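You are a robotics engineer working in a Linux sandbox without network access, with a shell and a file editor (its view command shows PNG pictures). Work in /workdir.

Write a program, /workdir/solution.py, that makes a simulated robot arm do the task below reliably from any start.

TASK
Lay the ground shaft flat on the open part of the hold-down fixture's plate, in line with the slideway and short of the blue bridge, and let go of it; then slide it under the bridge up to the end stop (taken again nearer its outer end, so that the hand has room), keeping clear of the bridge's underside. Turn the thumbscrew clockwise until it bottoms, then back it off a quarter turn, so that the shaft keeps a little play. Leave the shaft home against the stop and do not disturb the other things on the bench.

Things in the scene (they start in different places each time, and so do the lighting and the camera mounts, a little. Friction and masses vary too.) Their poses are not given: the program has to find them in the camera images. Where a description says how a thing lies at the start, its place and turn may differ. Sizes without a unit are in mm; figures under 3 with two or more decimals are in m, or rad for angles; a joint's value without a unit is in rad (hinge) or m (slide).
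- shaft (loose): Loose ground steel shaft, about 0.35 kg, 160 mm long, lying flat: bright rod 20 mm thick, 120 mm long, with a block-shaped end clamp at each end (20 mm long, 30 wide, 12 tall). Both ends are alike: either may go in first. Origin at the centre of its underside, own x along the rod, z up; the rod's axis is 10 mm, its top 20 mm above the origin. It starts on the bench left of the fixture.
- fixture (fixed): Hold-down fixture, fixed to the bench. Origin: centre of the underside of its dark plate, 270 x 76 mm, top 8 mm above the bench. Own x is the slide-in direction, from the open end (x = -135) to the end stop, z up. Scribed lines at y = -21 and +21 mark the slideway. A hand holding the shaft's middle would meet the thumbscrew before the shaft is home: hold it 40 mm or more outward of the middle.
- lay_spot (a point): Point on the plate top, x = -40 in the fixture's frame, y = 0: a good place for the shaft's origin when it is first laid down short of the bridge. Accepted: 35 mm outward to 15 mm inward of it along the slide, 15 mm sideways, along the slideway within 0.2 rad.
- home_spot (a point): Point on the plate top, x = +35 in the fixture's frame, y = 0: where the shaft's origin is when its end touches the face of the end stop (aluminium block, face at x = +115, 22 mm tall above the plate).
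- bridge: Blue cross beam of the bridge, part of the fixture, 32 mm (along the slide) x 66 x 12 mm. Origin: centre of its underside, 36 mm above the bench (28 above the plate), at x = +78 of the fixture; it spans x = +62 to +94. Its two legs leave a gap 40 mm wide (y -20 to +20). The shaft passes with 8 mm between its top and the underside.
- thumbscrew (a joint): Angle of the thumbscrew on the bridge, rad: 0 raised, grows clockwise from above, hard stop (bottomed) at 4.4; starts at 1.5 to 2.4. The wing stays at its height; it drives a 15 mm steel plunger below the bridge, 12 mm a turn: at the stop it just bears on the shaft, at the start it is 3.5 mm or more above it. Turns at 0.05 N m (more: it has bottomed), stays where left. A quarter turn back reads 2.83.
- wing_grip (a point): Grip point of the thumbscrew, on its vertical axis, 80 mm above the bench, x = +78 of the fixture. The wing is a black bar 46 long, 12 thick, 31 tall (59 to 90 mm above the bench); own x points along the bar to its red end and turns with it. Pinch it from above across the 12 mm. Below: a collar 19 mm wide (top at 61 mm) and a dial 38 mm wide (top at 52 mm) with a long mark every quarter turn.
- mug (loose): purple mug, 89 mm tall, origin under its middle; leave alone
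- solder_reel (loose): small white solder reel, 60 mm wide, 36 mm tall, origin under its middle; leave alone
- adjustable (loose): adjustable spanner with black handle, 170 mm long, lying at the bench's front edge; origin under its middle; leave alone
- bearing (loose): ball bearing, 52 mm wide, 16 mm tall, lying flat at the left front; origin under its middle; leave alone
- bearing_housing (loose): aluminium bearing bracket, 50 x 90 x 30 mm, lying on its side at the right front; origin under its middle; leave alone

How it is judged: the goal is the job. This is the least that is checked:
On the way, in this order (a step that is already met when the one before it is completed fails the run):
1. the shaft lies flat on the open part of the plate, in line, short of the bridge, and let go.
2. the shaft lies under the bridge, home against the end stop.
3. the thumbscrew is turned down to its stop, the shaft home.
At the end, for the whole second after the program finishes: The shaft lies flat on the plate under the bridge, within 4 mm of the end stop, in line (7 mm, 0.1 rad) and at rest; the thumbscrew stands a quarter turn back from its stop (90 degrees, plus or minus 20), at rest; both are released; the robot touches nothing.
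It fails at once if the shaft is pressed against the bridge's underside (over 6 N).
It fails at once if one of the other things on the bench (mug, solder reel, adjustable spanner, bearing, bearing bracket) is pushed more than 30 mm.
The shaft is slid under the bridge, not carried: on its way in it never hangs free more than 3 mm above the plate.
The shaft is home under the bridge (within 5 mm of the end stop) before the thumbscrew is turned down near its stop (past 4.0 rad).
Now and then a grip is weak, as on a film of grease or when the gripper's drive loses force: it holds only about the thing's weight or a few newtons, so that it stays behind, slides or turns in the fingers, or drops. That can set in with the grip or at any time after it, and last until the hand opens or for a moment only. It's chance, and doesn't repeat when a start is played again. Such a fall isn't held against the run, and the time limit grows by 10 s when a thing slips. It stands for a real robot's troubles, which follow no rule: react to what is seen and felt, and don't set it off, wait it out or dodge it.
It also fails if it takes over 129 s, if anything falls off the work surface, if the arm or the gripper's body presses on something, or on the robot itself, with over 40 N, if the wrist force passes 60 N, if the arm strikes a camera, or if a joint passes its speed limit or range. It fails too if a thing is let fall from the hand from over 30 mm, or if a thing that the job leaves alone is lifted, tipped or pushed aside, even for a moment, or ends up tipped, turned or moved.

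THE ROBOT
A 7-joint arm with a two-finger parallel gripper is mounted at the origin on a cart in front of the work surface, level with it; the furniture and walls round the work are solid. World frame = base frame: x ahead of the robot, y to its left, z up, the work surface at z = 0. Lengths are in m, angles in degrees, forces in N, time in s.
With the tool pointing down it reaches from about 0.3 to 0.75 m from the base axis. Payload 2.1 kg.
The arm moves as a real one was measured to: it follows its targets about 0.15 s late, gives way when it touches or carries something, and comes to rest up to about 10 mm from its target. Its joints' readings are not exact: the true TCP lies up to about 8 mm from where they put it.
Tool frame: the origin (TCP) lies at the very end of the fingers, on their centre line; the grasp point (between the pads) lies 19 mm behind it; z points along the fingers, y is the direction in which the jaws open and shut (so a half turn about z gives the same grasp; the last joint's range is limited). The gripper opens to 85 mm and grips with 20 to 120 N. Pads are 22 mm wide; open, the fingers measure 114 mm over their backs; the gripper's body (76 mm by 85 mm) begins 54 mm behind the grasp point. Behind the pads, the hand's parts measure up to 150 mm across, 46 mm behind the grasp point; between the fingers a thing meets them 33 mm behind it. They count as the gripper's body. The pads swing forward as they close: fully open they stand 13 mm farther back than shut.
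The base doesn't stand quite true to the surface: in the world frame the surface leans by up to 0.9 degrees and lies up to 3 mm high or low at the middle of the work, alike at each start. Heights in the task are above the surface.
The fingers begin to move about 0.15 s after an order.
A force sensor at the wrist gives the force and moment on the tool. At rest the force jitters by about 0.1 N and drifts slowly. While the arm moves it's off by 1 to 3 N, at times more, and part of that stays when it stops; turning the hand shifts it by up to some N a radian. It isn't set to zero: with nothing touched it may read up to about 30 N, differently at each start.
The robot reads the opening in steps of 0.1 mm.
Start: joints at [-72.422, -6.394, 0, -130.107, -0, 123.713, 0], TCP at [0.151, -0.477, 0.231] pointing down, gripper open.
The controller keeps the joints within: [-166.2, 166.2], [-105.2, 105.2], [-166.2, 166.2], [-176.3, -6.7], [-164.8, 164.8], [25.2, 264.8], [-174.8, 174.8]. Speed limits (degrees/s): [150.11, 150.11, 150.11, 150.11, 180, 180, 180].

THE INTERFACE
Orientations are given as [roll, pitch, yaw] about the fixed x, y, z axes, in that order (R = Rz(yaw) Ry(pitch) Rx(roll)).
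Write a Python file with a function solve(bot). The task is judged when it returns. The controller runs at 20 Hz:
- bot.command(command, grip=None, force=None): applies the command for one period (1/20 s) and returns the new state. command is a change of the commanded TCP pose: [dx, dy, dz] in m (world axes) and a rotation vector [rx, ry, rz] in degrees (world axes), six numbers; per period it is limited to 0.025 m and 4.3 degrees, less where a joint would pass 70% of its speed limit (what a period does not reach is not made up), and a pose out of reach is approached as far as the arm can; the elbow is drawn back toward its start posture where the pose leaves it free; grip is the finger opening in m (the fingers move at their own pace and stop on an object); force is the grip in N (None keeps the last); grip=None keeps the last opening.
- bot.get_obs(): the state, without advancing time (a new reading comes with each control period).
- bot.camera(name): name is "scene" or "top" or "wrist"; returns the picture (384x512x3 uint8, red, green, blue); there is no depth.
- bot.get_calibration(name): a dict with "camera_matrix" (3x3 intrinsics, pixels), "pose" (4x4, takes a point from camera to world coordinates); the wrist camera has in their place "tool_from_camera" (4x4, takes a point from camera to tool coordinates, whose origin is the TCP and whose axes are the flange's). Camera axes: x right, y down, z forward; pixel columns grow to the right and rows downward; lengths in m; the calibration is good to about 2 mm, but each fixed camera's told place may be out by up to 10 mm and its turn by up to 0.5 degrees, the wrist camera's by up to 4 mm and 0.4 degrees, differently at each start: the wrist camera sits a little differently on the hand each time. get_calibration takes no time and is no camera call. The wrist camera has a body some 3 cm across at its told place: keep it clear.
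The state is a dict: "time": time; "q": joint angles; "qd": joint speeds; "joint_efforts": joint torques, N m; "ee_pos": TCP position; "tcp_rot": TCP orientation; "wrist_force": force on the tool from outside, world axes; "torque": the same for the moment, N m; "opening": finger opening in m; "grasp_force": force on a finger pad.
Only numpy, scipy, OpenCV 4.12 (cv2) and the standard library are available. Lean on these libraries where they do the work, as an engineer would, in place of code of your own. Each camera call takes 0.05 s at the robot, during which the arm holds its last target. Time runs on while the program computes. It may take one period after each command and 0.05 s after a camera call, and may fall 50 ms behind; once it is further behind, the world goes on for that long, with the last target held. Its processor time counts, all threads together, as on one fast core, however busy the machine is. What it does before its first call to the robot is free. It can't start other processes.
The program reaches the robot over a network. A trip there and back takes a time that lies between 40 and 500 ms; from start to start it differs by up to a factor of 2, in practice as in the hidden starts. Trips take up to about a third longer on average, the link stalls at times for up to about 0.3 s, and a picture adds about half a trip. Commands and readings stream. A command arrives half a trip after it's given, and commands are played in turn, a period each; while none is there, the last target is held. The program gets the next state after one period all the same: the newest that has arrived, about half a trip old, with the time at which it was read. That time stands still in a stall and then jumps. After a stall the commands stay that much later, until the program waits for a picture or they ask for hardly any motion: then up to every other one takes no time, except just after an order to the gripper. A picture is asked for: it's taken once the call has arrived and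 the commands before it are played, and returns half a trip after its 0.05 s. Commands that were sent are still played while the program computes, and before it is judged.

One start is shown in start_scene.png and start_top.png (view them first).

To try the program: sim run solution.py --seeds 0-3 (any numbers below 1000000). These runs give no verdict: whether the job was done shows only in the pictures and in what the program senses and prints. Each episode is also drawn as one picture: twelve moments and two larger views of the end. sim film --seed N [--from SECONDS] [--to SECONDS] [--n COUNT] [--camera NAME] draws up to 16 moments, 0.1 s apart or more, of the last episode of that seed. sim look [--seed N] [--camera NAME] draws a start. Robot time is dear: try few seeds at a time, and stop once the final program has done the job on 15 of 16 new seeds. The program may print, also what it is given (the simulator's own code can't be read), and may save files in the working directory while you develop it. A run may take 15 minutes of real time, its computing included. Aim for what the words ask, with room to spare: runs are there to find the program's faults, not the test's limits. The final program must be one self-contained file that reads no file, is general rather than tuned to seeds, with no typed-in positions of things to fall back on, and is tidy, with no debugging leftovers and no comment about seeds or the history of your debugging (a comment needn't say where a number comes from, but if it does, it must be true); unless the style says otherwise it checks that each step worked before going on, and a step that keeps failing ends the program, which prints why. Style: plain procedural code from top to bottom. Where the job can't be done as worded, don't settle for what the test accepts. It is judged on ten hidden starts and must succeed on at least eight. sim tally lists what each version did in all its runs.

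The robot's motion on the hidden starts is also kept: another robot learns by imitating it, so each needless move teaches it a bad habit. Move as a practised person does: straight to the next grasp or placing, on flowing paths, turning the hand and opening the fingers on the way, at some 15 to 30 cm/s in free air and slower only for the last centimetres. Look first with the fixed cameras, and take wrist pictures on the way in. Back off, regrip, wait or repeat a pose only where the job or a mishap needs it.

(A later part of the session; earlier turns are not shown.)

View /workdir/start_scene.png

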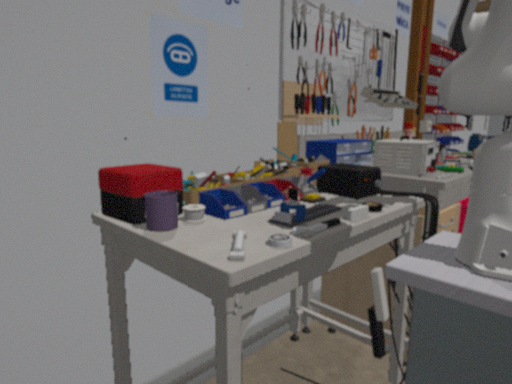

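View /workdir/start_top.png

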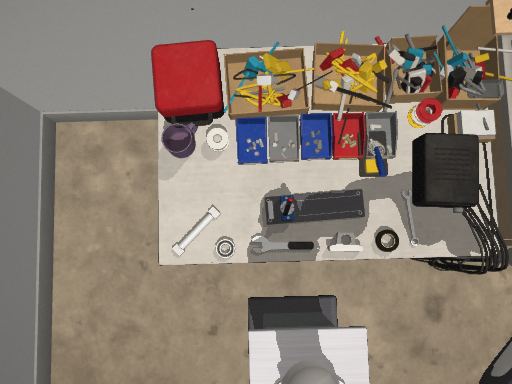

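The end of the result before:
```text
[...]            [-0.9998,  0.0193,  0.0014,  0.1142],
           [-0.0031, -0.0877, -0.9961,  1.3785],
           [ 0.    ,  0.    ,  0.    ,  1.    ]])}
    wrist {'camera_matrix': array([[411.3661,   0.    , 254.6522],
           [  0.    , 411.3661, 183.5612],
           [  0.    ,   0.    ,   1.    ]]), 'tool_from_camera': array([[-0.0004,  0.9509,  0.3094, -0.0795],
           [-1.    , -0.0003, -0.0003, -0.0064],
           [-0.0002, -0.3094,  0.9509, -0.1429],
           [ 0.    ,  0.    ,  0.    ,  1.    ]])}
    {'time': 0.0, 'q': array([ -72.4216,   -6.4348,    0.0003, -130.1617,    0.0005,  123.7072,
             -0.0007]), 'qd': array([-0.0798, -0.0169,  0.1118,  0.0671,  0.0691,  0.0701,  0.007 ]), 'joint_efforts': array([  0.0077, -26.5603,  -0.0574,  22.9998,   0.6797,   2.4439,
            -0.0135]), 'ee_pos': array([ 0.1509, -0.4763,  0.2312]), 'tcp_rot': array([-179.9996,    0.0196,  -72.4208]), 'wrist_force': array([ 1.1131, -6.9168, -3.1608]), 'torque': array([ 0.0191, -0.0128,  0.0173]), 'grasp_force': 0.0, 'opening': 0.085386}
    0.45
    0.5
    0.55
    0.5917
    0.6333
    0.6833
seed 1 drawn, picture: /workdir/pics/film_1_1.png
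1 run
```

```bash
cd /workdir; cat > probe1.py <<'E'
import numpy as np, cv2, pickle,time
from scipy.spatial.transform import Rotation as Rot
np.set_printoptions(precision=4,suppress=True)
def solve(bot):
    log=[];pics=[]
    cal={n:bot.get_calibration(n) for n in ("top","wrist")}
    o=bot.get_obs()
    cur=np.r_[o['ee_pos'],o['tcp_rot'][2]]
    def pic(n):
        im=bot.camera(n); o=bot.get_obs(); pics.append((n,im,o,len(log)))
    def px(u,v,z):
        T=cal['top']['pose'];d=T[:3,:3]@np.linalg.solve(cal['top']['camera_matrix'],[u,v,1]);return T[:3,3]+d*(z-T[2,3])/d[2]
    def go(t,T,grip=None,hold=12):
        nonlocal cur
        a=cur.copy();t=np.array(t,float);n=int(T*20)
        for i in range(1,n+1+hold):
            s=min(i/n,1);s=s**3*(10-15*s+6*s*s);p=a+(t-a)*s;d=p-cur;cur=p
            o=bot.command([*d[:3],0,0,d[3]],grip=grip);log.append((cur.copy(),o))
        print(cur,o['ee_pos']-cur[:3],o['tcp_rot'],o['wrist_force'],o['torque'],o['opening'])
    pic('top');pic('wrist')
    a,b=px(204,185.2,.01),px(185.2,234,.01);s=(a+b)/2;sy=np.degrees(np.arctan2(*(a-b)[1::-1]))
    a,b=px(130+275/2.5,110+233/2.5,.008),px(130+516/2.5,110+182/2.5,.008);f=(a+b)/2;fy=np.degrees(np.arctan2(*(a-b)[1::-1]));fx=(a-b)/np.linalg.norm(a-b)
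    print(s,sy,f,fy)
    go([*s[:2],.16,sy],4);pic('wrist')
    go([*s[:2],.10,sy],1,grip=.05);pic('wrist')
    go([*s[:2],.05,sy],1,grip=.05);pic('wrist')
    go([*s[:2],.16,sy],1,grip=.02)
    go([*(f-.04*fx)[:2],.16,fy],2.5);pic('wrist')
    go([*(f-.04*fx)[:2],.06,fy],1.2,grip=0);pic('wrist')
    go([*(f-.02*fx)[:2],.13,fy],1.2,grip=.04);pic('wrist')
    go([*(f+.078*fx)[:2],.13,fy-90],1.6,grip=.04);pic('wrist');pic('top')
    pickle.dump((cal,log,pics),open('data/p1.pkl','wb'))
E
sim run probe1.py --seeds 1; python3 -c "
import pickle,cv2,numpy as np
cal,log,pics=pickle.load(open('data/p1.pkl','rb'))
ims=[p[1][...,::-1] for p in pics][1:]
cv2.imwrite('m.png',np.vstack([np.hstack(ims[i:i+3]) for i in (0,3,6)]))
"
```

View /workdir/m.png

```text
seed 1: ran (26.53 s)
  peaks (forces smoothed over 0.04 s; joint_speed as a share of its limit): {'wrist_N': 1.18, 'joint_speed': 0.62}
  printed:
    [0.4431 0.2893 0.01  ] -21.625510317707416 [0.4829 0.0364 0.008 ] 100.86099269854769
    [  0.4431   0.2893   0.16   -21.6255] [-0.0033 -0.002   0.0002] [-179.576     0.389   -21.2145] [ 1.5865 -5.866  -3.2097] [ 0.0171  0.0411 -0.0561] 0.085386
    [  0.4431   0.2893   0.1    -21.6255] [-0.005  -0.0026 -0.0001] [179.3961   1.4953 -21.1798] [ 2.0144 -5.8211 -2.5702] [ 0.0334 -0.0107 -0.0553] 0.050008000000000004
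    [  0.4431   0.2893   0.05   -21.6255] [-0.0052 -0.0037  0.0013] [179.2758   1.1863 -21.1931] [ 1.941  -5.7715 -3.2155] [ 0.0478  0.0307 -0.0574] 0.050008000000000004
    [  0.4431   0.2893   0.16   -21.6255] [ 0.0041 -0.0021 -0.0014] [-179.9327   -1.2053  -22.0303] [ 1.8197 -5.6697 -3.1757] [ 0.0444  0.0695 -0.0537] 0.019950000000000002
    [  0.4905  -0.0029   0.16   100.861 ] [-0.003  -0.0023 -0.0023] [-179.1711    0.624    98.1056] [-0.63   -4.4051 -3.2954] [-0.1427  0.062  -0.0089] 0.019950000000000002
    [  0.4905  -0.0029   0.06   100.861 ] [-0.0052 -0.0019 -0.    ] [-178.661     0.6322   98.8201] [-0.2983 -4.4079 -2.7044] [-0.1155  0.025  -0.0028] 0.0
    [  0.4867   0.0167   0.13   100.861 ] [ 0.0043  0.0004 -0.0032] [179.2061  -0.1659  99.8849] [-0.3648 -4.5805 -2.8673] [-0.1513  0.0738  0.0096] 0.040033
    [ 0.4682  0.113   0.13   10.861 ] [ 0.006   0.0007 -0.0047] [-179.606    -0.3656   16.7221] [ 1.5909 -4.8263 -3.1448] [-0.0243  0.1105 -0.0752] 0.040033
seed 1 drawn, picture: /workdir/pics/film_2_1.png
1 run
```

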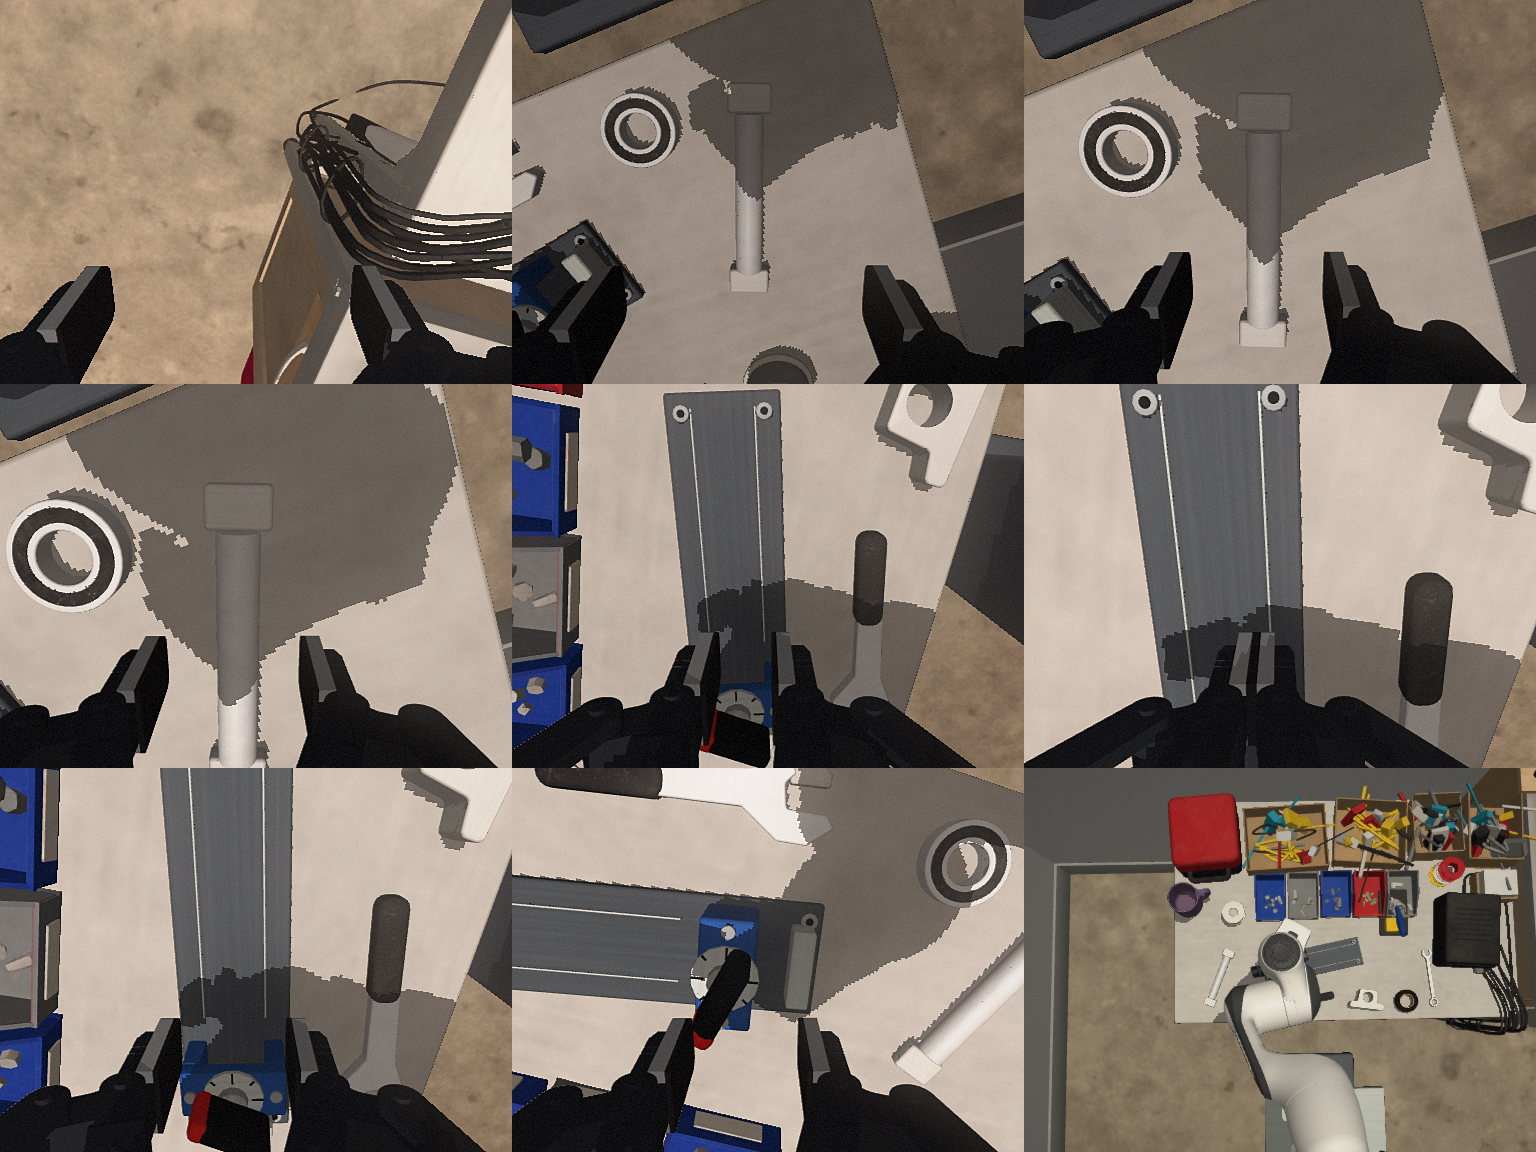

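```bash
cd /workdir; cat > kin.py <<'E'
import numpy as np
from scipy.spatial.transform import Rotation as Rot
DH=[(0,.333,0),(0,0,-1),(0,.316,1),(.0825,0,1),(-.0825,.384,-1),(0,0,1),(.088,0,1)]
def fk(q,L=.107+.1629):
    T=np.eye(4);zs=[];ps=[]
    for (a,d,al),t in zip(DH,np.radians(q)):
        ca,sa=np.cos(al*np.pi/2),np.sin(al*np.pi/2);c,s=np.cos(t),np.sin(t)
        T=T@np.array([[c,-s,0,a],[s*ca,c*ca,-sa,-d*sa],[s*sa,c*sa,ca,d*ca],[0,0,0,1]])
        zs.append(T[:3,2]);ps.append(T[:3,3])
    p=T[:3,3]+L*T[:3,2]
    J=np.array([np.r_[np.cross(z,p-o),z] for z,o in zip(zs,ps)]).T
    return p,T[:3,:3],J
E
cat > an.py <<'E'
import pickle,numpy as np
from kin import *
np.set_printoptions(precision=2,suppress=True,linewidth=220)
cal,log,pics=pickle.load(open('data/p1.pkl','rb'))
for k in (0,100,300):
    o=log[k][1];p,R,J=fk(o['q']);print((p-o['ee_pos'])*1e3,Rot.from_matrix(R).as_euler('xyz',degrees=True),o['tcp_rot'])
for k,(c,o) in enumerate(log[:230]):
    if k%3: continue
    p,R,J=fk(o['q']);Rc=Rot.from_euler('xyz',[180,0,c[3]],degrees=True)
    e=np.r_[o['ee_pos']-c[:3],(Rot.from_euler('xyz',o['tcp_rot'],degrees=True)*Rc.inv()).as_rotvec()]
    print(k,'%.2f'%o['time'],e[:3]*1e3,np.degrees(np.linalg.solve(J[:,[0,1,3,4,5,6]],e)),o['qd'].round(0),'%.1f'%o['q'][2],o['wrist_force'],'%.3f'%o['torque'][2],'%.1f'%(o['opening']*1e3))
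E
python3 an.py
```

```text
[ 0.  -0.  10.5] [180.     0.02 -72.42] [180.     0.02 -72.42]
[ 0.01 -0.02 10.5 ] [-179.89    0.08  -21.2 ] [-179.89    0.08  -21.2 ]
[ 0.19  0.11 10.5 ] [-178.88    0.41   98.85] [-178.88    0.41   98.85]
0 1.07 [ 0.01 -0.03  0.03] [ 0.    0.01  0.02 -0.   -0.03 -0.  ] [ 0.  0. -0.  0. -0. -0.  0.] 0.0 [ 1.14 -6.89 -3.16] 0.015 85.4
3 1.25 [-0.36 -0.9   0.1 ] [-0.07  0.13  0.17 -0.   -0.05 -0.01] [ 0. -0. -0.  0. -0.  0. -0.] 0.0 [ 1.16 -6.96 -3.13] 0.002 85.4
6 1.39 [-1.74 -4.48  0.42] [-0.35  0.61  0.76  0.   -0.17 -0.05] [ 0.  0. -0.  0. -0. -0. -0.] 0.0 [ 1.18 -7.02 -3.16] 0.019 85.4
9 1.59 [ -4.69 -12.31   1.17] [-0.94  1.66  2.06 -0.   -0.42 -0.12] [-0.  0.  0. -0. -0.  0.  0.] 0.0 [ 1.08 -6.83 -3.08] 0.017 85.4
12 1.63 [ -9.7  -25.39   2.39] [-1.94  3.42  4.24 -0.   -0.83 -0.25] [-0.  0.  0.  0. -0. -0. -0.] 0.0 [ 1.14 -6.78 -3.13] 0.014 85.4
15 1.89 [-16.87 -43.94   3.74] [-3.37  5.97  7.33 -0.01 -1.43 -0.44] [ 0.  0.  1. -1.  0. -0. -0.] 0.0 [ 0.92 -7.01 -2.78] 0.021 85.4
18 2.02 [-25.16 -67.07   4.46] [-5.1   9.3  11.25 -0.07 -2.23 -0.69] [ 1. -0.  2. -2. -0. -0.  0.] 0.2 [ 0.93 -6.96 -3.15] 0.013 85.4
21 2.19 [-32.86 -91.84   3.99] [-6.95 13.07 15.49 -0.28 -3.15 -1.04] [ 3. -5.  3. -7. -0. -0. -0.] 0.5 [ 1.47 -6.73 -3.62] 0.009 85.4
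24 2.27 [ -44.34 -123.46    6.27] [-9.53 17.37 20.59 -0.51 -4.15 -1.52] [  4.  -9.   4. -11.  -0.   0.   0.] 0.8 [ 1.59 -7.42 -2.9 ] 0.015 85.4
27 2.50 [ -49.33 -137.45    8.  ] [-11.56  19.18  22.    -1.42  -4.24  -2.58] [  8. -19.   6. -21.   0.   0.   2.] 1.9 [ 1.59 -6.84 -3.01] 0.014 85.4
30 2.64 [ -57.7  -158.89   10.44] [-14.63  21.73  24.14  -2.34  -4.14  -3.67] [ 11. -23.   8. -26.   4.  -0.   3.] 3.0 [ 1.64 -7.08 -2.7 ] 0.005 85.4
33 2.76 [ -66.84 -183.93   12.9 ] [-18.56  24.55  26.3   -3.22  -3.74  -5.17] [ 14. -26.  10. -28.   6.  -0.   5.] 4.1 [ 0.5  -7.54 -1.64] 0.006 85.4
36 2.94 [ -68.17 -190.34   13.5 ] [-22.55  24.26  24.11  -4.31  -2.07  -7.6 ] [ 20. -31.  14. -30.  10.  -0.   8.] 6.3 [ 0.67 -7.74 -2.58] 0.006 85.4
39 3.08 [ -72.03 -203.57   14.69] [-27.64  23.93  22.29  -5.18  -0.46 -10.84] [ 27. -32.  16. -30.  14.  -0.  11.] 8.4 [ 1.05 -7.17 -4.19] -0.008 85.4
42 3.24 [ -72.15 -207.81   15.  ] [-32.68  20.59  17.92  -5.46   1.05 -15.12] [ 35. -31.  20. -27.  18.  -0.  17.] 11.2 [ 1.52 -6.25 -4.56] -0.010 85.4
45 3.35 [ -77.85 -223.91   16.61] [-38.56  17.59  15.05  -5.4    1.34 -19.81] [ 40. -28.  22. -22.  21.  -3.  21.] 13.5 [ 0.32 -7.69 -3.86] -0.007 85.4
48 3.52 [ -75.22 -214.88   16.87] [-40.73   7.69   7.76  -3.62  -0.77 -24.12] [ 44. -18.  27. -12.  24.  -1.  26.] 17.5 [-0.68 -6.95 -2.99] -0.012 85.4
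51 3.62 [ -79.07 -222.16   18.63] [-43.06  -0.12   3.06  -1.76  -3.54 -27.77] [44. -9. 29. -5. 24. -0. 28.] 20.5 [ 2.05 -6.73 -4.81] -0.018 85.4
54 3.84 [ -73.97 -185.41   17.32] [-33.87 -14.8   -5.82   2.98  -9.54 -25.94] [37.  2. 30.  6. 18.  1. 28.] 26.9 [ 1.43 -5.46 -4.16] -0.042 85.4
57 3.98 [ -73.86 -175.52   20.4 ] [-28.13 -22.7  -10.32   7.03 -12.1  -25.02] [30. 17. 28. 15.  8. 13. 30.] 31.1 [ 0.83 -5.37 -3.63] -0.036 85.4
60 4.10 [ -72.09 -169.88   22.06] [-23.43 -26.83 -13.2   10.64 -12.5  -24.13] [24. 30. 24. 22. -0. 17. 30.] 34.1 [ 1.07 -5.74 -2.92] -0.038 85.4
63 4.25 [ -64.03 -146.41   20.28] [-16.72 -27.13 -14.61  14.86 -10.94 -21.55] [15. 40. 21. 27. -4. 17. 26.] 37.5 [ 1.73 -6.81 -3.54] -0.045 85.4
66 4.43 [ -51.59 -113.64   16.42] [-10.51 -23.34 -13.82  16.81  -7.18 -18.01] [ 10.  43.  15.  30. -25.  12.  30.] 40.7 [ 1.84 -5.98 -2.5 ] -0.055 85.4
69 4.60 [-41.46 -88.91  13.1 ] [ -7.22 -19.1  -12.18  15.94  -4.08 -14.9 ] [  8.  38.   7.  27. -30.   6.  27.] 42.6 [ 2.65 -6.04 -2.46] -0.058 85.4
72 4.74 [-33.24 -70.59  10.97] [ -5.4  -15.47 -10.43  13.72  -2.08 -12.1 ] [ 12.  36.   2.  26. -32.   3.  27.] 43.3 [ 2.61 -5.67 -3.08] -0.050 85.4
75 4.82 [-29.38 -61.    10.13] [ -4.55 -13.61  -9.42  12.25  -1.31 -10.52] [ 14.  34.  -0.  25. -31.   1.  26.] 43.3 [ 1.72 -5.66 -3.28] -0.051 85.4
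78 4.93 [-22.97 -43.04   8.13] [ -3.06 -10.12  -7.27   9.26  -0.49  -7.64] [ 13.  29.  -1.  22. -26.  -0.  21.] 43.3 [ 1.54 -5.53 -3.17] -0.047 85.4
81 5.18 [-11.14 -15.99   3.86] [-1.13 -4.23 -3.37  4.18  0.24 -3.48] [ 17.  16. -13.  13. -12.  -0.   8.] 41.2 [ 1.95 -5.51 -2.72] -0.062 85.4
84 5.35 [-6.3  -6.8   1.49] [-0.56 -2.02 -1.8   2.45  0.34 -2.29] [ 16.   8. -14.   7.  -5.  -0.   3.] 39.0 [ 1.73 -6.07 -3.15] -0.070 85.4
87 5.47 [-4.5  -3.19  0.51] [-0.32 -1.19 -1.18  1.84  0.35 -1.88] [ 14.   3. -13.   3.  -1.   0.   0.] 37.4 [ 1.77 -5.67 -3.25] -0.057 85.4
90 5.62 [-3.52 -1.94  0.28] [-0.24 -0.87 -0.92  1.53  0.35 -1.67] [ 13.  -0. -13.   1.   0.  -0.   0.] 35.5 [ 1.67 -5.59 -3.21] -0.063 85.4
93 6.47 [-2.02 -2.5  -0.31] [-0.18 -0.52 -0.67  0.5   0.25 -0.94] [ 1. -0. -1. -0.  0. -0.  0.] 27.5 [ 1.53 -5.63 -3.15] -0.073 85.4
96 6.57 [-1.98 -2.51  5.41] [-0.19 -1.12 -0.39  0.91 -0.54 -1.23] [ 0.  0. -0.  0. -0. -0. -0.] 27.4 [ 1.58 -5.62 -3.1 ] -0.063 85.4
99 6.76 [-1.96 -2.55 18.23] [-0.2  -2.47  0.23  1.83 -2.35 -1.88] [ 0. -0.  0.  0. -0.  0.  0.] 27.4 [ 1.56 -5.61 -3.07] -0.053 85.4
102 6.91 [-1.93 -2.56 34.77] [-0.2  -4.21  1.03  3.02 -4.66 -2.72] [ 0. -0. -1.  0.  0.  0.  0.] 27.4 [ 1.52 -5.69 -3.05] -0.055 85.4
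105 7.07 [-1.83 -2.87 49.18] [-0.22 -5.69  1.73  3.89 -6.72 -3.34] [ 7.  0. -8. -0.  0. -0. -0.] 26.7 [ 1.73 -5.77 -3.07] -0.056 73.2
108 7.22 [-2.69 -3.26 54.65] [-0.2  -6.21  2.05  4.14 -7.86 -3.51] [ 9.  5. -9. -0. -0.  0.  0.] 25.4 [ 1.85 -5.5  -2.83] -0.064 51.6
111 7.34 [-5.39 -3.88 47.44] [-0.15 -5.53  1.74  4.02 -7.7  -3.39] [  9.  10. -10.  -3.  -1.   8.   0.] 24.2 [ 1.11 -5.89 -2.45] -0.054 50.0
114 7.52 [-6.6  -4.14 27.08] [-0.15 -3.49  0.74  3.29 -5.26 -2.98] [  9.  14. -10.  -3.  -5.  16.   3.] 22.5 [ 1.55 -5.85 -2.93] -0.053 50.0
117 7.64 [-6.48 -3.86 12.74] [-0.18 -1.83  0.29  2.51 -3.41 -2.49] [ 9. 12. -9. -1. -4. 13.  3.] 21.3 [ 1.23 -5.9  -3.45] -0.060 50.0
120 7.78 [-5.79 -2.96  2.55] [-0.19 -0.48  0.2   1.84 -2.07 -2.03] [ 8.  6. -8.  0. -1.  6.  1.] 20.1 [ 1.71 -6.15 -3.28] -0.057 50.0
123 7.94 [-4.99 -2.63 -0.13] [-0.19 -0.09  0.2   1.48 -1.61 -1.78] [ 7.  0. -7. -0.  0.  2.  0.] 18.9 [ 2.01 -5.82 -2.57] -0.055 50.0
126 8.78 [-3.53 -3.58 -0.34] [-0.14 -0.02  0.25  0.37 -1.52 -1.01] [ 0. -0. -0. -0.  0.  0. -0.] 14.9 [ 1.66 -5.66 -3.14] -0.049 50.0
129 8.93 [-3.48 -3.64  6.48] [-0.11 -0.83  0.39  0.76 -2.43 -1.29] [ 0.  0. -0. -0. -0.  0.  0.] 14.9 [ 1.6  -5.67 -3.09] -0.051 50.0
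132 9.09 [-3.44 -3.66 18.69] [-0.05 -2.28  0.65  1.47 -4.06 -1.78] [-0.  0. -0.  0. -0.  0. -0.] 14.9 [ 1.64 -5.65 -3.06] -0.057 50.0
135 9.23 [-3.39 -3.75 32.4 ] [ 0.02 -3.9   0.94  2.22 -5.9  -2.3 ] [ 3.  0. -3.  0. -0.  0.  0.] 14.8 [ 1.74 -5.58 -2.94] -0.053 50.0
138 9.41 [-3.14 -4.28 42.61] [ 0.05 -5.11  1.14  2.51 -7.28 -2.51] [ 5.  0. -5. -1. -0.  2.  0.] 14.0 [ 1.71 -5.41 -2.78] -0.064 50.0
141 9.54 [-3.99 -4.69 42.66] [ 0.07 -5.31  0.86  2.51 -7.24 -2.51] [ 5.  6. -6. -3.  0.  8. -0.] 13.3 [ 1.76 -5.4  -2.37] -0.057 50.0
144 9.71 [-5.6  -4.82 28.53] [ 0.02 -3.91  0.21  2.24 -5.34 -2.3 ] [ 5. 12. -6. -2.  0. 13. -0.] 12.3 [ 1.87 -5.54 -2.45] -0.059 50.0
147 9.85 [-5.99 -4.34 14.62] [-0.06 -2.21 -0.02  1.96 -3.54 -2.09] [ 4. 10. -4.  0.  0. 10. -0.] 11.5 [ 1.91 -5.84 -3.3 ] -0.049 50.0
150 9.97 [-5.76 -3.93  7.19] [-0.11 -1.24 -0.06  1.74 -2.52 -1.94] [ 4.  6. -4. -0.  0.  6.  0.] 11.0 [ 1.69 -5.65 -3.6 ] -0.059 50.0
153 10.16 [-5.38 -3.67  1.83] [-0.13 -0.53 -0.07  1.37 -1.73 -1.69] [ 4.  2. -4.  0. -0.  2.  0.] 10.2 [ 1.75 -5.77 -3.11] -0.049 50.0
156 11.00 [-4.09 -4.58  0.64] [-0.14 -0.34 -0.06  0.19 -1.47 -0.88] [ 0.  0. -0. -0.  0.  0.  0.] 7.9 [ 1.85 -5.74 -3.1 ] -0.050 50.0
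159 11.13 [-4.04 -4.64 -5.62] [-0.19  0.48 -0.05 -0.11 -0.67 -0.67] [ 0.  0. -0.  0.  0.  0.  0.] 7.9 [ 1.86 -5.6  -2.99] -0.056 50.0
162 11.32 [ -3.98  -4.67 -25.09] [-0.32  3.04 -0.04 -1.01  1.84 -0.04] [-0.  0.  0.  0.  0.  0.  0.] 7.9 [ 1.9  -5.63 -3.03] -0.054 50.0
165 11.44 [ -4.02  -4.7  -54.26] [-0.51  6.87 -0.02 -2.33  5.57  0.9 ] [ 0.  0. -0. -0.  0. -0. -0.] 7.9 [ 1.9  -5.73 -3.08] -0.053 50.0
168 11.60 [ -3.79  -4.72 -83.32] [-0.69 10.7   0.01 -3.69  9.32  1.86] [ 2.  0. -1.  1. -0.  0.  0.] 7.8 [ 1.48 -5.73 -3.48] -0.059 38.0
171 11.75 [  0.38  -2.27 -98.51] [-0.77 12.9   0.28 -4.53 11.82  2.46] [ 1. -5. -1.  3.  0.  0.  0.] 7.6 [ 1.69 -6.11 -4.19] -0.055 20.1
174 11.88 [  6.53   1.14 -90.22] [-0.69 11.89  0.12 -4.31 12.08  2.48] [  1. -18.  -1.   4.   4. -16.   0.] 7.5 [ 1.14 -5.5  -3.66] -0.050 20.0
177 12.02 [  9.66   2.28 -60.78] [-0.43  7.88 -0.26 -3.12  8.97  2.07] [  2. -27.  -1.   5.   5. -30.   0.] 7.4 [ 3.73 -6.28 -3.85] -0.052 20.0
180 12.15 [  9.01   1.6  -30.62] [-0.21  3.9  -0.43 -2.19  5.35  1.76] [  2. -24.  -1.   3.   4. -26.  -1.] 7.3 [ 2.01 -5.4  -2.89] -0.061 20.0
183 12.37 [ 5.46 -0.93 -2.89] [-0.09  0.33 -0.34 -1.47  1.66  1.36] [ 2. -6. -2.  0.  1. -8. -1.] 6.9 [ 1.57 -5.99 -2.32] -0.051 20.0
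186 12.52 [ 4.17 -1.9  -1.3 ] [-0.1   0.06 -0.36 -1.38  1.17  1.28] [ 2. -0. -2.  0.  0. -1. -0.] 6.5 [ 1.6  -5.59 -2.66] -0.062 20.0
189 12.66 [ 3.98 -2.03 -1.42] [-0.1   0.07 -0.34 -1.38  1.11  1.35] [ 2. -0. -2. -0.  0. -0. -0.] 6.2 [ 1.7  -5.61 -2.96] -0.056 20.0
192 12.74 [ 3.58  0.31 -1.43] [ 0.14  0.23 -0.14 -1.41  1.04  2.58] [ 2.  0. -2.  0.  0. -0. -0.] 6.1 [ 1.74 -5.65 -2.95] -0.045 20.0
195 12.85 [ 2.43  7.14 -1.45] [ 0.84  0.67  0.45 -1.5   0.85  6.18] [ 2.  0. -2.  0.  0.  0. -0.] 5.9 [ 1.81 -5.5  -3.03] -0.054 20.0
198 13.07 [ 0.43 19.59 -1.45] [ 2.11  1.49  1.53 -1.66  0.52 12.78] [ 2.  0. -2. -0.  0. -0. -0.] 5.5 [ 1.72 -5.48 -3.05] -0.053 20.0
201 13.26 [-2.35 37.62 -1.49] [ 3.95  2.69  3.13 -1.88  0.   22.26] [ 1.  0. -2.  0.  0. -0. -4.] 5.2 [ 1.89 -5.3  -3.21] -0.052 20.0
204 13.38 [-5.56 60.17 -1.57] [ 6.23  4.23  5.18 -2.12 -0.68 34.16] [ -0.   0.  -2.  -0.   0.  -1. -10.] 5.0 [ 1.73 -5.1  -3.04] -0.060 20.0
207 13.53 [-8.5  85.   -1.91] [ 8.72  5.98  7.47 -2.3  -1.47 47.18] [  0.   0.  -4.  -1.   0.  -0. -21.] 4.5 [ 1.4  -5.05 -3.14] -0.062 20.0
210 13.72 [-10.31 105.01  -4.56] [10.78  7.57  9.25 -2.05 -2.14 57.52] [ -0.  -1.  -9.  -4.   1.  -0. -46.] 3.3 [ 1.36 -5.17 -3.61] -0.057 20.0
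213 13.81 [-13.36 127.98  -5.84] [13.22  8.97 10.95 -1.78 -2.79 69.77] [ -4.  -4.  -9.  -6.   1.   0. -59.] 2.5 [ 2.27 -5.59 -3.76] -0.073 20.0
216 14.00 [-13.02 130.54  -5.74] [13.9   8.4  10.14 -1.16 -2.88 72.9 ] [-10.  -8.  -9. -10.   0.  -0. -85.] 0.7 [ 1.55 -5.23 -3.19] -0.079 20.0
219 14.12 [-14.37 136.04  -4.99] [14.89  7.77  9.37 -0.73 -2.92 77.25] [-11.  -9. -11. -10.   0.  -0. -98.] -0.6 [ 1.92 -4.68 -3.26] -0.078 20.0
222 14.28 [-14.6  129.82  -4.4 ] [14.7   6.22  7.4  -0.3  -2.65 75.53] [ -12.   -8.  -13.   -9.    0.   -0. -107.] -2.3 [ 1.38 -4.92 -1.96] -0.076 20.0
225 14.43 [-13.62 114.98  -4.01] [13.41  4.33  5.02 -0.03 -2.18 69.32] [ -12.   -6.  -14.   -6.   -0.   -0. -111.] -4.5 [ 1.   -3.65 -3.17] -0.069 20.0
228 14.60 [-11.4   92.94  -3.61] [11.08  2.53  2.8  -0.04 -1.67 58.87] [ -12.   -3.  -13.   -3.   -0.    0. -111.] -6.7 [ 1.48 -3.71 -3.81] -0.064 20.0
```

```bash
cd /workdir; sed -i 's/.107+.1629/.107+.1734/' kin.py; cat > an.py <<'E'
import pickle,numpy as np
from kin import *
np.set_printoptions(precision=2,suppress=True,linewidth=220)
cal,log,pics=pickle.load(open('data/p1.pkl','rb'))
for k,(c,o) in enumerate(log):
    if k%6: continue
    print(k,'%.2f'%o['time'],o['q'].round(1),o['qd'].round(0),o['joint_efforts'])
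for n,im,o,k in pics[2:]:
    c=log[k-1][0];p,R,J=fk(o['q']);Rc=Rot.from_euler('xyz',[180,0,c[3]],degrees=True)
    e=np.r_[o['ee_pos']-c[:3],(Rot.from_euler('xyz',o['tcp_rot'],degrees=True)*Rc.inv()).as_rotvec()]
    dq=np.linalg.pinv(J)@e
    K=np.diag([40,30,50,25,35,25,10])+J.T@np.diag([750]*3+[15]*3)@J
    print(k,e[:3]*1e3,np.degrees(e[3:]),np.degrees(dq),-K@dq,o['joint_efforts'])
E
python3 an.py
```

```text
0 1.07 [ -72.4   -6.4    0.  -130.2   -0.   123.7   -0. ] [ 0.  0. -0.  0. -0. -0.  0.] [  0.02 -26.55  -0.09  22.97   0.67   2.45  -0.01]
6 1.39 [ -72.4   -6.4    0.  -130.2    0.   123.7   -0. ] [ 0.  0. -0.  0. -0. -0. -0.] [  0.03 -26.55  -0.06  23.     0.69   2.45  -0.05]
12 1.63 [ -72.4   -6.4    0.  -130.2   -0.   123.7    0. ] [-0.  0.  0.  0. -0. -0. -0.] [  0.08 -26.58  -0.03  22.95   0.64   2.42  -0.04]
18 2.02 [ -72.3   -6.4    0.2 -130.4    0.   123.7   -0. ] [ 1. -0.  2. -2. -0. -0.  0.] [  0.87 -28.25   0.68  22.61   0.77   2.43  -0.02]
24 2.27 [ -71.7   -7.2    0.8 -131.8   -0.   123.7   -0. ] [  4.  -9.   4. -11.  -0.   0.   0.] [  1.25 -29.31   1.01  22.3    1.05   2.36   0.14]
30 2.64 [ -69.1  -13.5    3.  -139.     0.2  123.7    0.4] [ 11. -23.   8. -26.   4.  -0.   3.] [  1.39 -24.48   0.71  21.99   1.65   2.58   0.36]
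36 2.94 [ -64.5  -21.6    6.3 -147.5    2.3  123.7    2. ] [ 20. -31.  14. -30.  10.  -0.   8.] [  1.54 -19.16  -0.15  21.95   1.66   2.38   0.37]
42 3.24 [ -56.2  -31.1   11.2 -156.4    6.5  123.7    5.6] [ 35. -31.  20. -27.  18.  -0.  17.] [  1.56 -12.76  -1.7   22.13   1.65   1.55   0.38]
48 3.52 [ -45.1  -38.2   17.5 -161.9   12.4  123.1   11.6] [ 44. -18.  27. -12.  24.  -1.  26.] [ 1.27 -7.64 -3.52 22.27  1.7   1.66  0.38]
54 3.84 [ -31.3  -40.2   26.9 -162.7   19.8  123.1   20.7] [37.  2. 30.  6. 18.  1. 28.] [ 0.67 -3.82 -5.9  23.6   1.59  3.56  0.32]
60 4.10 [ -23.5  -36.2   34.1 -159.    21.9  125.9   28.3] [24. 30. 24. 22. -0. 17. 30.] [ 0.24 -3.53 -7.32 22.42  1.26  3.5   0.32]
66 4.43 [ -18.4  -23.    40.7 -150.    18.9  131.2   37.8] [ 10.  43.  15.  30. -25.  12.  30.] [ 0.7  -9.82 -6.12 22.31 -0.37  3.46  0.36]
72 4.74 [ -15.5  -10.9   43.3 -141.5    9.7  133.2   46.5] [ 12.  36.   2.  26. -32.   3.  27.] [  1.2  -15.04  -2.81  22.54  -0.31   3.46   0.36]
78 4.93 [ -13.    -4.6   43.3 -136.8    4.1  133.4   51.3] [ 13.  29.  -1.  22. -26.  -0.  21.] [  0.79 -18.32  -2.79  22.38  -0.19   3.35   0.34]
84 5.35 [  -6.2    3.1   39.  -130.9   -2.   133.4   55.7] [ 16.   8. -14.   7.  -5.  -0.   3.] [  0.87 -23.75   0.38  22.45  -0.2    2.63   0.37]
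90 5.62 [  -2.4    4.    35.5 -130.    -2.4  133.4   55.9] [ 13.  -0. -13.   1.   0.  -0.   0.] [  0.88 -24.93   0.6   22.53  -0.14   2.47   0.32]
96 6.57 [   5.7    4.    27.4 -129.8   -2.4  133.4   55.9] [ 0.  0. -0.  0. -0. -0. -0.] [  0.89 -27.72   0.37  22.56   0.44   2.5    0.22]
102 6.91 [   5.7    4.1   27.4 -129.8   -2.4  133.4   55.9] [ 0. -0. -1.  0.  0.  0.  0.] [  1.07 -27.73   0.2   22.55   0.45   2.49   0.2 ]
108 7.22 [   7.7    4.3   25.4 -129.8   -2.4  133.4   55.9] [ 9.  5. -9. -0. -0.  0.  0.] [  0.84 -25.83   0.15  20.1    0.15   2.97   0.27]
114 7.52 [  10.5    7.5   22.5 -130.6   -3.   136.1   56.2] [  9.  14. -10.  -3.  -5.  16.   3.] [  1.02 -29.19   0.95  20.32  -0.32   3.41   0.38]
120 7.78 [  12.8   10.5   20.1 -130.9   -4.   139.2   56.9] [ 8.  6. -8.  0. -1.  6.  1.] [  1.05 -32.37   1.51  20.42  -0.31   3.43   0.37]
126 8.78 [  18.    10.8   14.9 -130.9   -4.   140.    56.9] [ 0. -0. -0. -0.  0.  0. -0.] [  0.9  -33.49   0.92  20.58   0.58   3.42   0.26]
132 9.09 [  18.    10.8   14.9 -130.9   -4.   140.    56.9] [-0.  0. -0.  0. -0.  0. -0.] [  0.95 -33.49   0.96  20.59   0.53   3.42   0.23]
138 9.41 [  18.9   10.8   14.  -130.9   -4.   140.1   56.9] [ 5.  0. -5. -1. -0.  2.  0.] [  0.98 -30.67   0.81  18.66   0.68   3.32   0.22]
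144 9.71 [  20.5   12.8   12.3 -131.6   -4.   142.7   56.9] [ 5. 12. -6. -2.  0. 13. -0.] [  0.87 -31.82   0.85  18.65   0.06   3.38   0.32]
150 9.97 [  21.7   15.5   11.  -131.7   -4.   145.4   56.9] [ 4.  6. -4. -0.  0.  6.  0.] [  1.05 -34.11   1.21  18.76  -0.16   3.4    0.3 ]
156 11.00 [  24.8   16.2    7.9 -131.7   -4.   146.5   56.9] [ 0.  0. -0. -0.  0.  0.  0.] [  0.88 -34.72   0.75  18.82   0.75   3.42   0.22]
162 11.32 [  24.8   16.2    7.9 -131.7   -4.   146.5   56.9] [-0.  0.  0.  0.  0.  0.  0.] [  0.95 -34.74   0.75  18.81   0.73   3.41   0.21]
168 11.60 [  24.9   16.2    7.8 -131.7   -4.   146.5   56.9] [ 2.  0. -1.  1. -0.  0.  0.] [  0.99 -36.71   0.75  19.81   0.97   3.36   0.16]
174 11.88 [  25.3   14.6    7.5 -130.9   -3.8  145.8   56.9] [  1. -18.  -1.   4.   4. -16.   0.] [  1.07 -40.96   0.76  21.53   1.47   1.84  -0.08]
180 12.15 [  25.8    7.7    7.3 -129.8   -2.6  138.5   56.8] [  2. -24.  -1.   3.   4. -26.  -1.] [  0.84 -32.93  -0.22  20.8    1.49   1.73  -0.39]
186 12.52 [  26.6    4.1    6.5 -129.5   -2.   134.3   56.5] [ 2. -0. -2.  0.  0. -1. -0.] [  0.95 -31.64  -0.4   21.78   1.59   1.84  -0.38]
192 12.74 [  27.     4.1    6.1 -129.5   -1.9  134.2   56.4] [ 2.  0. -2.  0.  0. -0. -0.] [  0.96 -31.66  -0.39  21.71   1.57   1.77  -0.4 ]
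198 13.07 [  27.6    4.1    5.5 -129.5   -1.9  134.2   56.4] [ 2.  0. -2. -0.  0. -0. -0.] [  0.95 -31.72  -0.47  21.74   1.55   1.78  -0.37]
204 13.38 [  27.9    4.1    5.  -129.5   -1.8  134.2   55.3] [ -0.   0.  -2.  -0.   0.  -1. -10.] [  0.56 -31.99  -0.8   21.33   1.59   1.77  -0.37]
210 13.72 [  27.9    4.     3.3 -129.9   -1.8  134.1   47.3] [ -0.  -1.  -9.  -4.   1.  -0. -46.] [ -1.94 -34.27  -1.38  20.95   1.56   1.9   -0.51]
216 14.00 [  26.3    2.6    0.7 -131.8   -1.6  134.1   28.7] [-10.  -8.  -9. -10.   0.  -0. -85.] [ -1.74 -33.16  -1.36  20.81   1.52   2.07  -0.51]
222 14.28 [  23.2    0.3   -2.3 -134.5   -1.6  134.1    1.7] [ -12.   -8.  -13.   -9.    0.   -0. -107.] [ -1.48 -31.24  -1.22  20.78   1.44   2.44  -0.45]
228 14.60 [  19.3   -1.5   -6.7 -136.5   -1.6  134.1  -34.1] [ -12.   -3.  -13.   -3.   -0.    0. -111.] [ -0.98 -29.93  -0.7   20.8    1.15   2.72  -0.43]
234 14.89 [  16.    -1.8  -10.1 -136.8   -1.6  134.1  -64.3] [-10.  -0.  -9.  -0.  -0.  -0. -92.] [ -0.68 -29.54  -0.25  21.15   1.11   2.88  -0.34]
240 15.20 [  13.2   -1.8  -11.8 -136.8   -1.6  134.1  -86.6] [ -7.  -0.  -2.   0.   0.  -0. -52.] [ -0.53 -29.06  -0.08  22.29   1.23   3.09  -0.29]
246 15.46 [  11.8   -1.8  -11.9 -136.6   -1.6  134.1  -95.5] [ -3.   0.   0.   0.   0.   0. -18.] [ -0.8  -28.53   0.45  22.14   1.33   3.05  -0.32]
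252 16.52 [   9.4   -1.8   -9.6 -136.6   -1.6  134.1  -97.9] [-0. -0.  0.  0.  0. -0.  0.] [ -1.17 -28.65   0.82  22.2    1.38   3.02  -0.38]
258 16.81 [   9.4   -1.8   -9.6 -136.6   -1.5  134.1  -97.9] [-0. -0.  0.  0. -0.  0.  0.] [ -1.18 -28.66   0.83  22.21   1.39   3.06  -0.36]
264 17.12 [   9.    -1.8   -9.3 -136.6   -1.5  134.1  -97.9] [-3.  0.  3. -1.  0.  0. -0.] [ -1.22 -26.19   0.83  20.27   1.47   3.1   -0.38]
270 17.33 [   8.5   -1.    -8.7 -137.3   -1.3  135.2  -98.1] [-3.  9.  2. -5.  2. 13. -1.] [ -1.16 -25.01   0.82  19.46   1.48   3.3   -0.37]
276 17.71 [   7.5    5.5   -7.7 -139.2   -0.2  143.1  -98.8] [-3. 20.  3. -2.  3. 22. -2.] [ -1.24 -29.72   0.39  19.1    1.34   3.38  -0.38]
282 18.03 [   6.6    9.9   -6.7 -139.3    0.5  147.7  -99.3] [-2.  4.  2. -0.  0.  5. -0.] [ -1.25 -32.3    0.23  18.85   1.35   3.45  -0.36]
288 19.07 [   5.1   10.    -5.2 -139.3    0.5  148.1  -99.3] [ 0.  0.  0.  0.  0.  0. -0.] [ -1.2  -31.81   0.42  18.58   1.01   3.38  -0.36]
294 19.33 [   5.1   10.    -5.2 -139.3    0.5  148.1  -99.3] [-0.  0. -0.  0. -0. -0. -0.] [ -1.22 -31.78   0.4   18.57   1.02   3.43  -0.35]
300 19.71 [   4.9   10.    -5.  -139.2    0.5  148.1  -99.3] [-1. -0.  2.  2. -0.  0.  0.] [ -1.   -34.41   0.65  19.43   0.83   3.14  -0.19]
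306 20.00 [   4.9    8.1   -4.3 -138.9    0.5  147.6  -99.3] [  0. -14.   3.   0.  -0. -11.  -0.] [ -0.76 -34.84   0.63  20.11   0.64   1.76   0.28]
312 20.27 [   4.9    4.8   -3.8 -138.9    0.5  144.5  -99.2] [ -0. -11.   3.   0.  -0. -11.   2.] [ -0.37 -32.98   0.97  20.79   0.46   1.83   0.37]
318 20.58 [   4.9    1.7   -3.  -138.7    0.5  141.2  -98.5] [-0. -6.  1. -0. -0. -6.  1.] [ -0.9  -29.57   0.45  20.38   0.36   1.74   0.36]
324 21.63 [   4.7    1.3   -2.8 -138.7    0.5  140.7  -98.4] [-0. -0.  0.  0.  0. -0.  0.] [ -1.17 -29.94   0.7   20.58   0.38   1.8    0.38]
330 21.93 [   4.7    1.3   -2.8 -138.7    0.5  140.7  -98.4] [ 0.  0.  0. -0. -0. -0.  0.] [ -1.18 -29.97   0.71  20.56   0.36   1.76   0.37]
336 22.26 [   4.7    1.3   -2.6 -138.7    0.5  140.6  -96.4] [-0.  0.  3.  0. -0. -0. 22.] [ -0.42 -30.02   1.23  20.34   0.4    1.74   0.49]
342 22.52 [   4.7    1.3   -1.  -138.7    0.5  140.5  -83.5] [ 0.  0.  9. -0. -0. -0. 76.] [  1.39 -30.31   1.27  19.73   0.37   1.71   0.56]
348 22.74 [   5.6    1.3    0.7 -138.9    0.5  140.5  -64.3] [ 7.  0.  7. -1.  0. -0. 97.] [  1.09 -30.86   1.04  19.77   0.32   1.79   0.46]
354 23.04 [   7.7    1.2    2.7 -139.     0.5  140.5  -34.8] [ 7. -0.  5. -0. -0. -0. 97.] [  0.43 -30.76   0.47  19.78   0.27   1.8    0.42]
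360 23.43 [   9.4    1.1    3.7 -139.     0.5  140.5   -8. ] [ 3.  0.  0. -0.  0. -0. 35.] [  0.35 -30.61   0.39  19.87   0.15   1.82   0.26]
92 [-2.03 -2.52 -0.8 ] [0.15 0.04 0.42] [-0.17 -0.48 -0.02 -0.7   0.5   0.33 -0.94] [ 0.41 -0.33  0.33  1.66 -0.16  0.55  0.27] [  0.78 -27.66   0.46  22.57   0.46   2.47   0.23]
124 [-3.57 -3.54 -1.63] [-0.53  1.16  0.58] [-0.21  0.17  0.06  0.27  0.29 -1.36 -0.96] [ 0.4  -1.83  0.31  2.63 -0.03  2.07  0.32] [  0.86 -33.46   0.96  20.58   0.6    3.4    0.25]
156 [-4.06 -4.59  0.79] [-0.64  1.    0.57] [-0.26 -0.33  0.11 -0.01  0.15 -1.51 -0.85] [ 0.67 -1.01  0.53  2.58  0.1   2.18  0.3 ] [  0.88 -34.7    0.76  18.84   0.73   3.39   0.22]
250 [-2.93 -2.   -2.2 ] [-0.82  0.71 -2.16] [-0.03  0.23  0.11  0.08 -1.03 -0.6   2.96] [ 1.33 -1.55  1.2   1.91  0.58  1.22 -1.08] [ -1.18 -28.64   0.8   22.2    1.39   3.06  -0.37]
286 [-4.7  -1.52 -0.03] [-0.65  1.12 -2.11] [ 0.52 -0.1  -0.52  0.18 -1.03 -1.42  2.99] [ 0.76 -1.25  1.62  2.24  0.33  1.91 -1.07] [ -1.17 -31.77   0.4   18.55   1.02   3.4   -0.31]
322 [ 3.86  0.63 -3.33] [ 0.31 -0.66 -0.98] [-0.02  0.6  -0.01 -0.04  0.49  1.31  0.57] [ 0.09 -0.76  0.08 -0.67 -0.59 -1.33 -0.36] [ -1.17 -29.96   0.7   20.6    0.36   1.75   0.38]
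366 [ 5.92  1.1  -4.72] [ 0.47 -0.26  5.39] [-0.17  1.28 -0.02  0.67  0.56  0.92 -6.02] [-1.18 -1.37 -1.28 -1.33  0.7  -1.43  2.46] [  0.77 -30.56  -0.6   19.85   0.24   1.8    0.38]
366 [ 5.91  1.11 -4.74] [ 0.47 -0.26  5.39] [-0.17  1.28 -0.02  0.67  0.56  0.92 -6.02] [-1.18 -1.38 -1.28 -1.32  0.7  -1.43  2.46] [  0.8  -30.56  -0.58  19.87   0.21   1.83   0.38]
```

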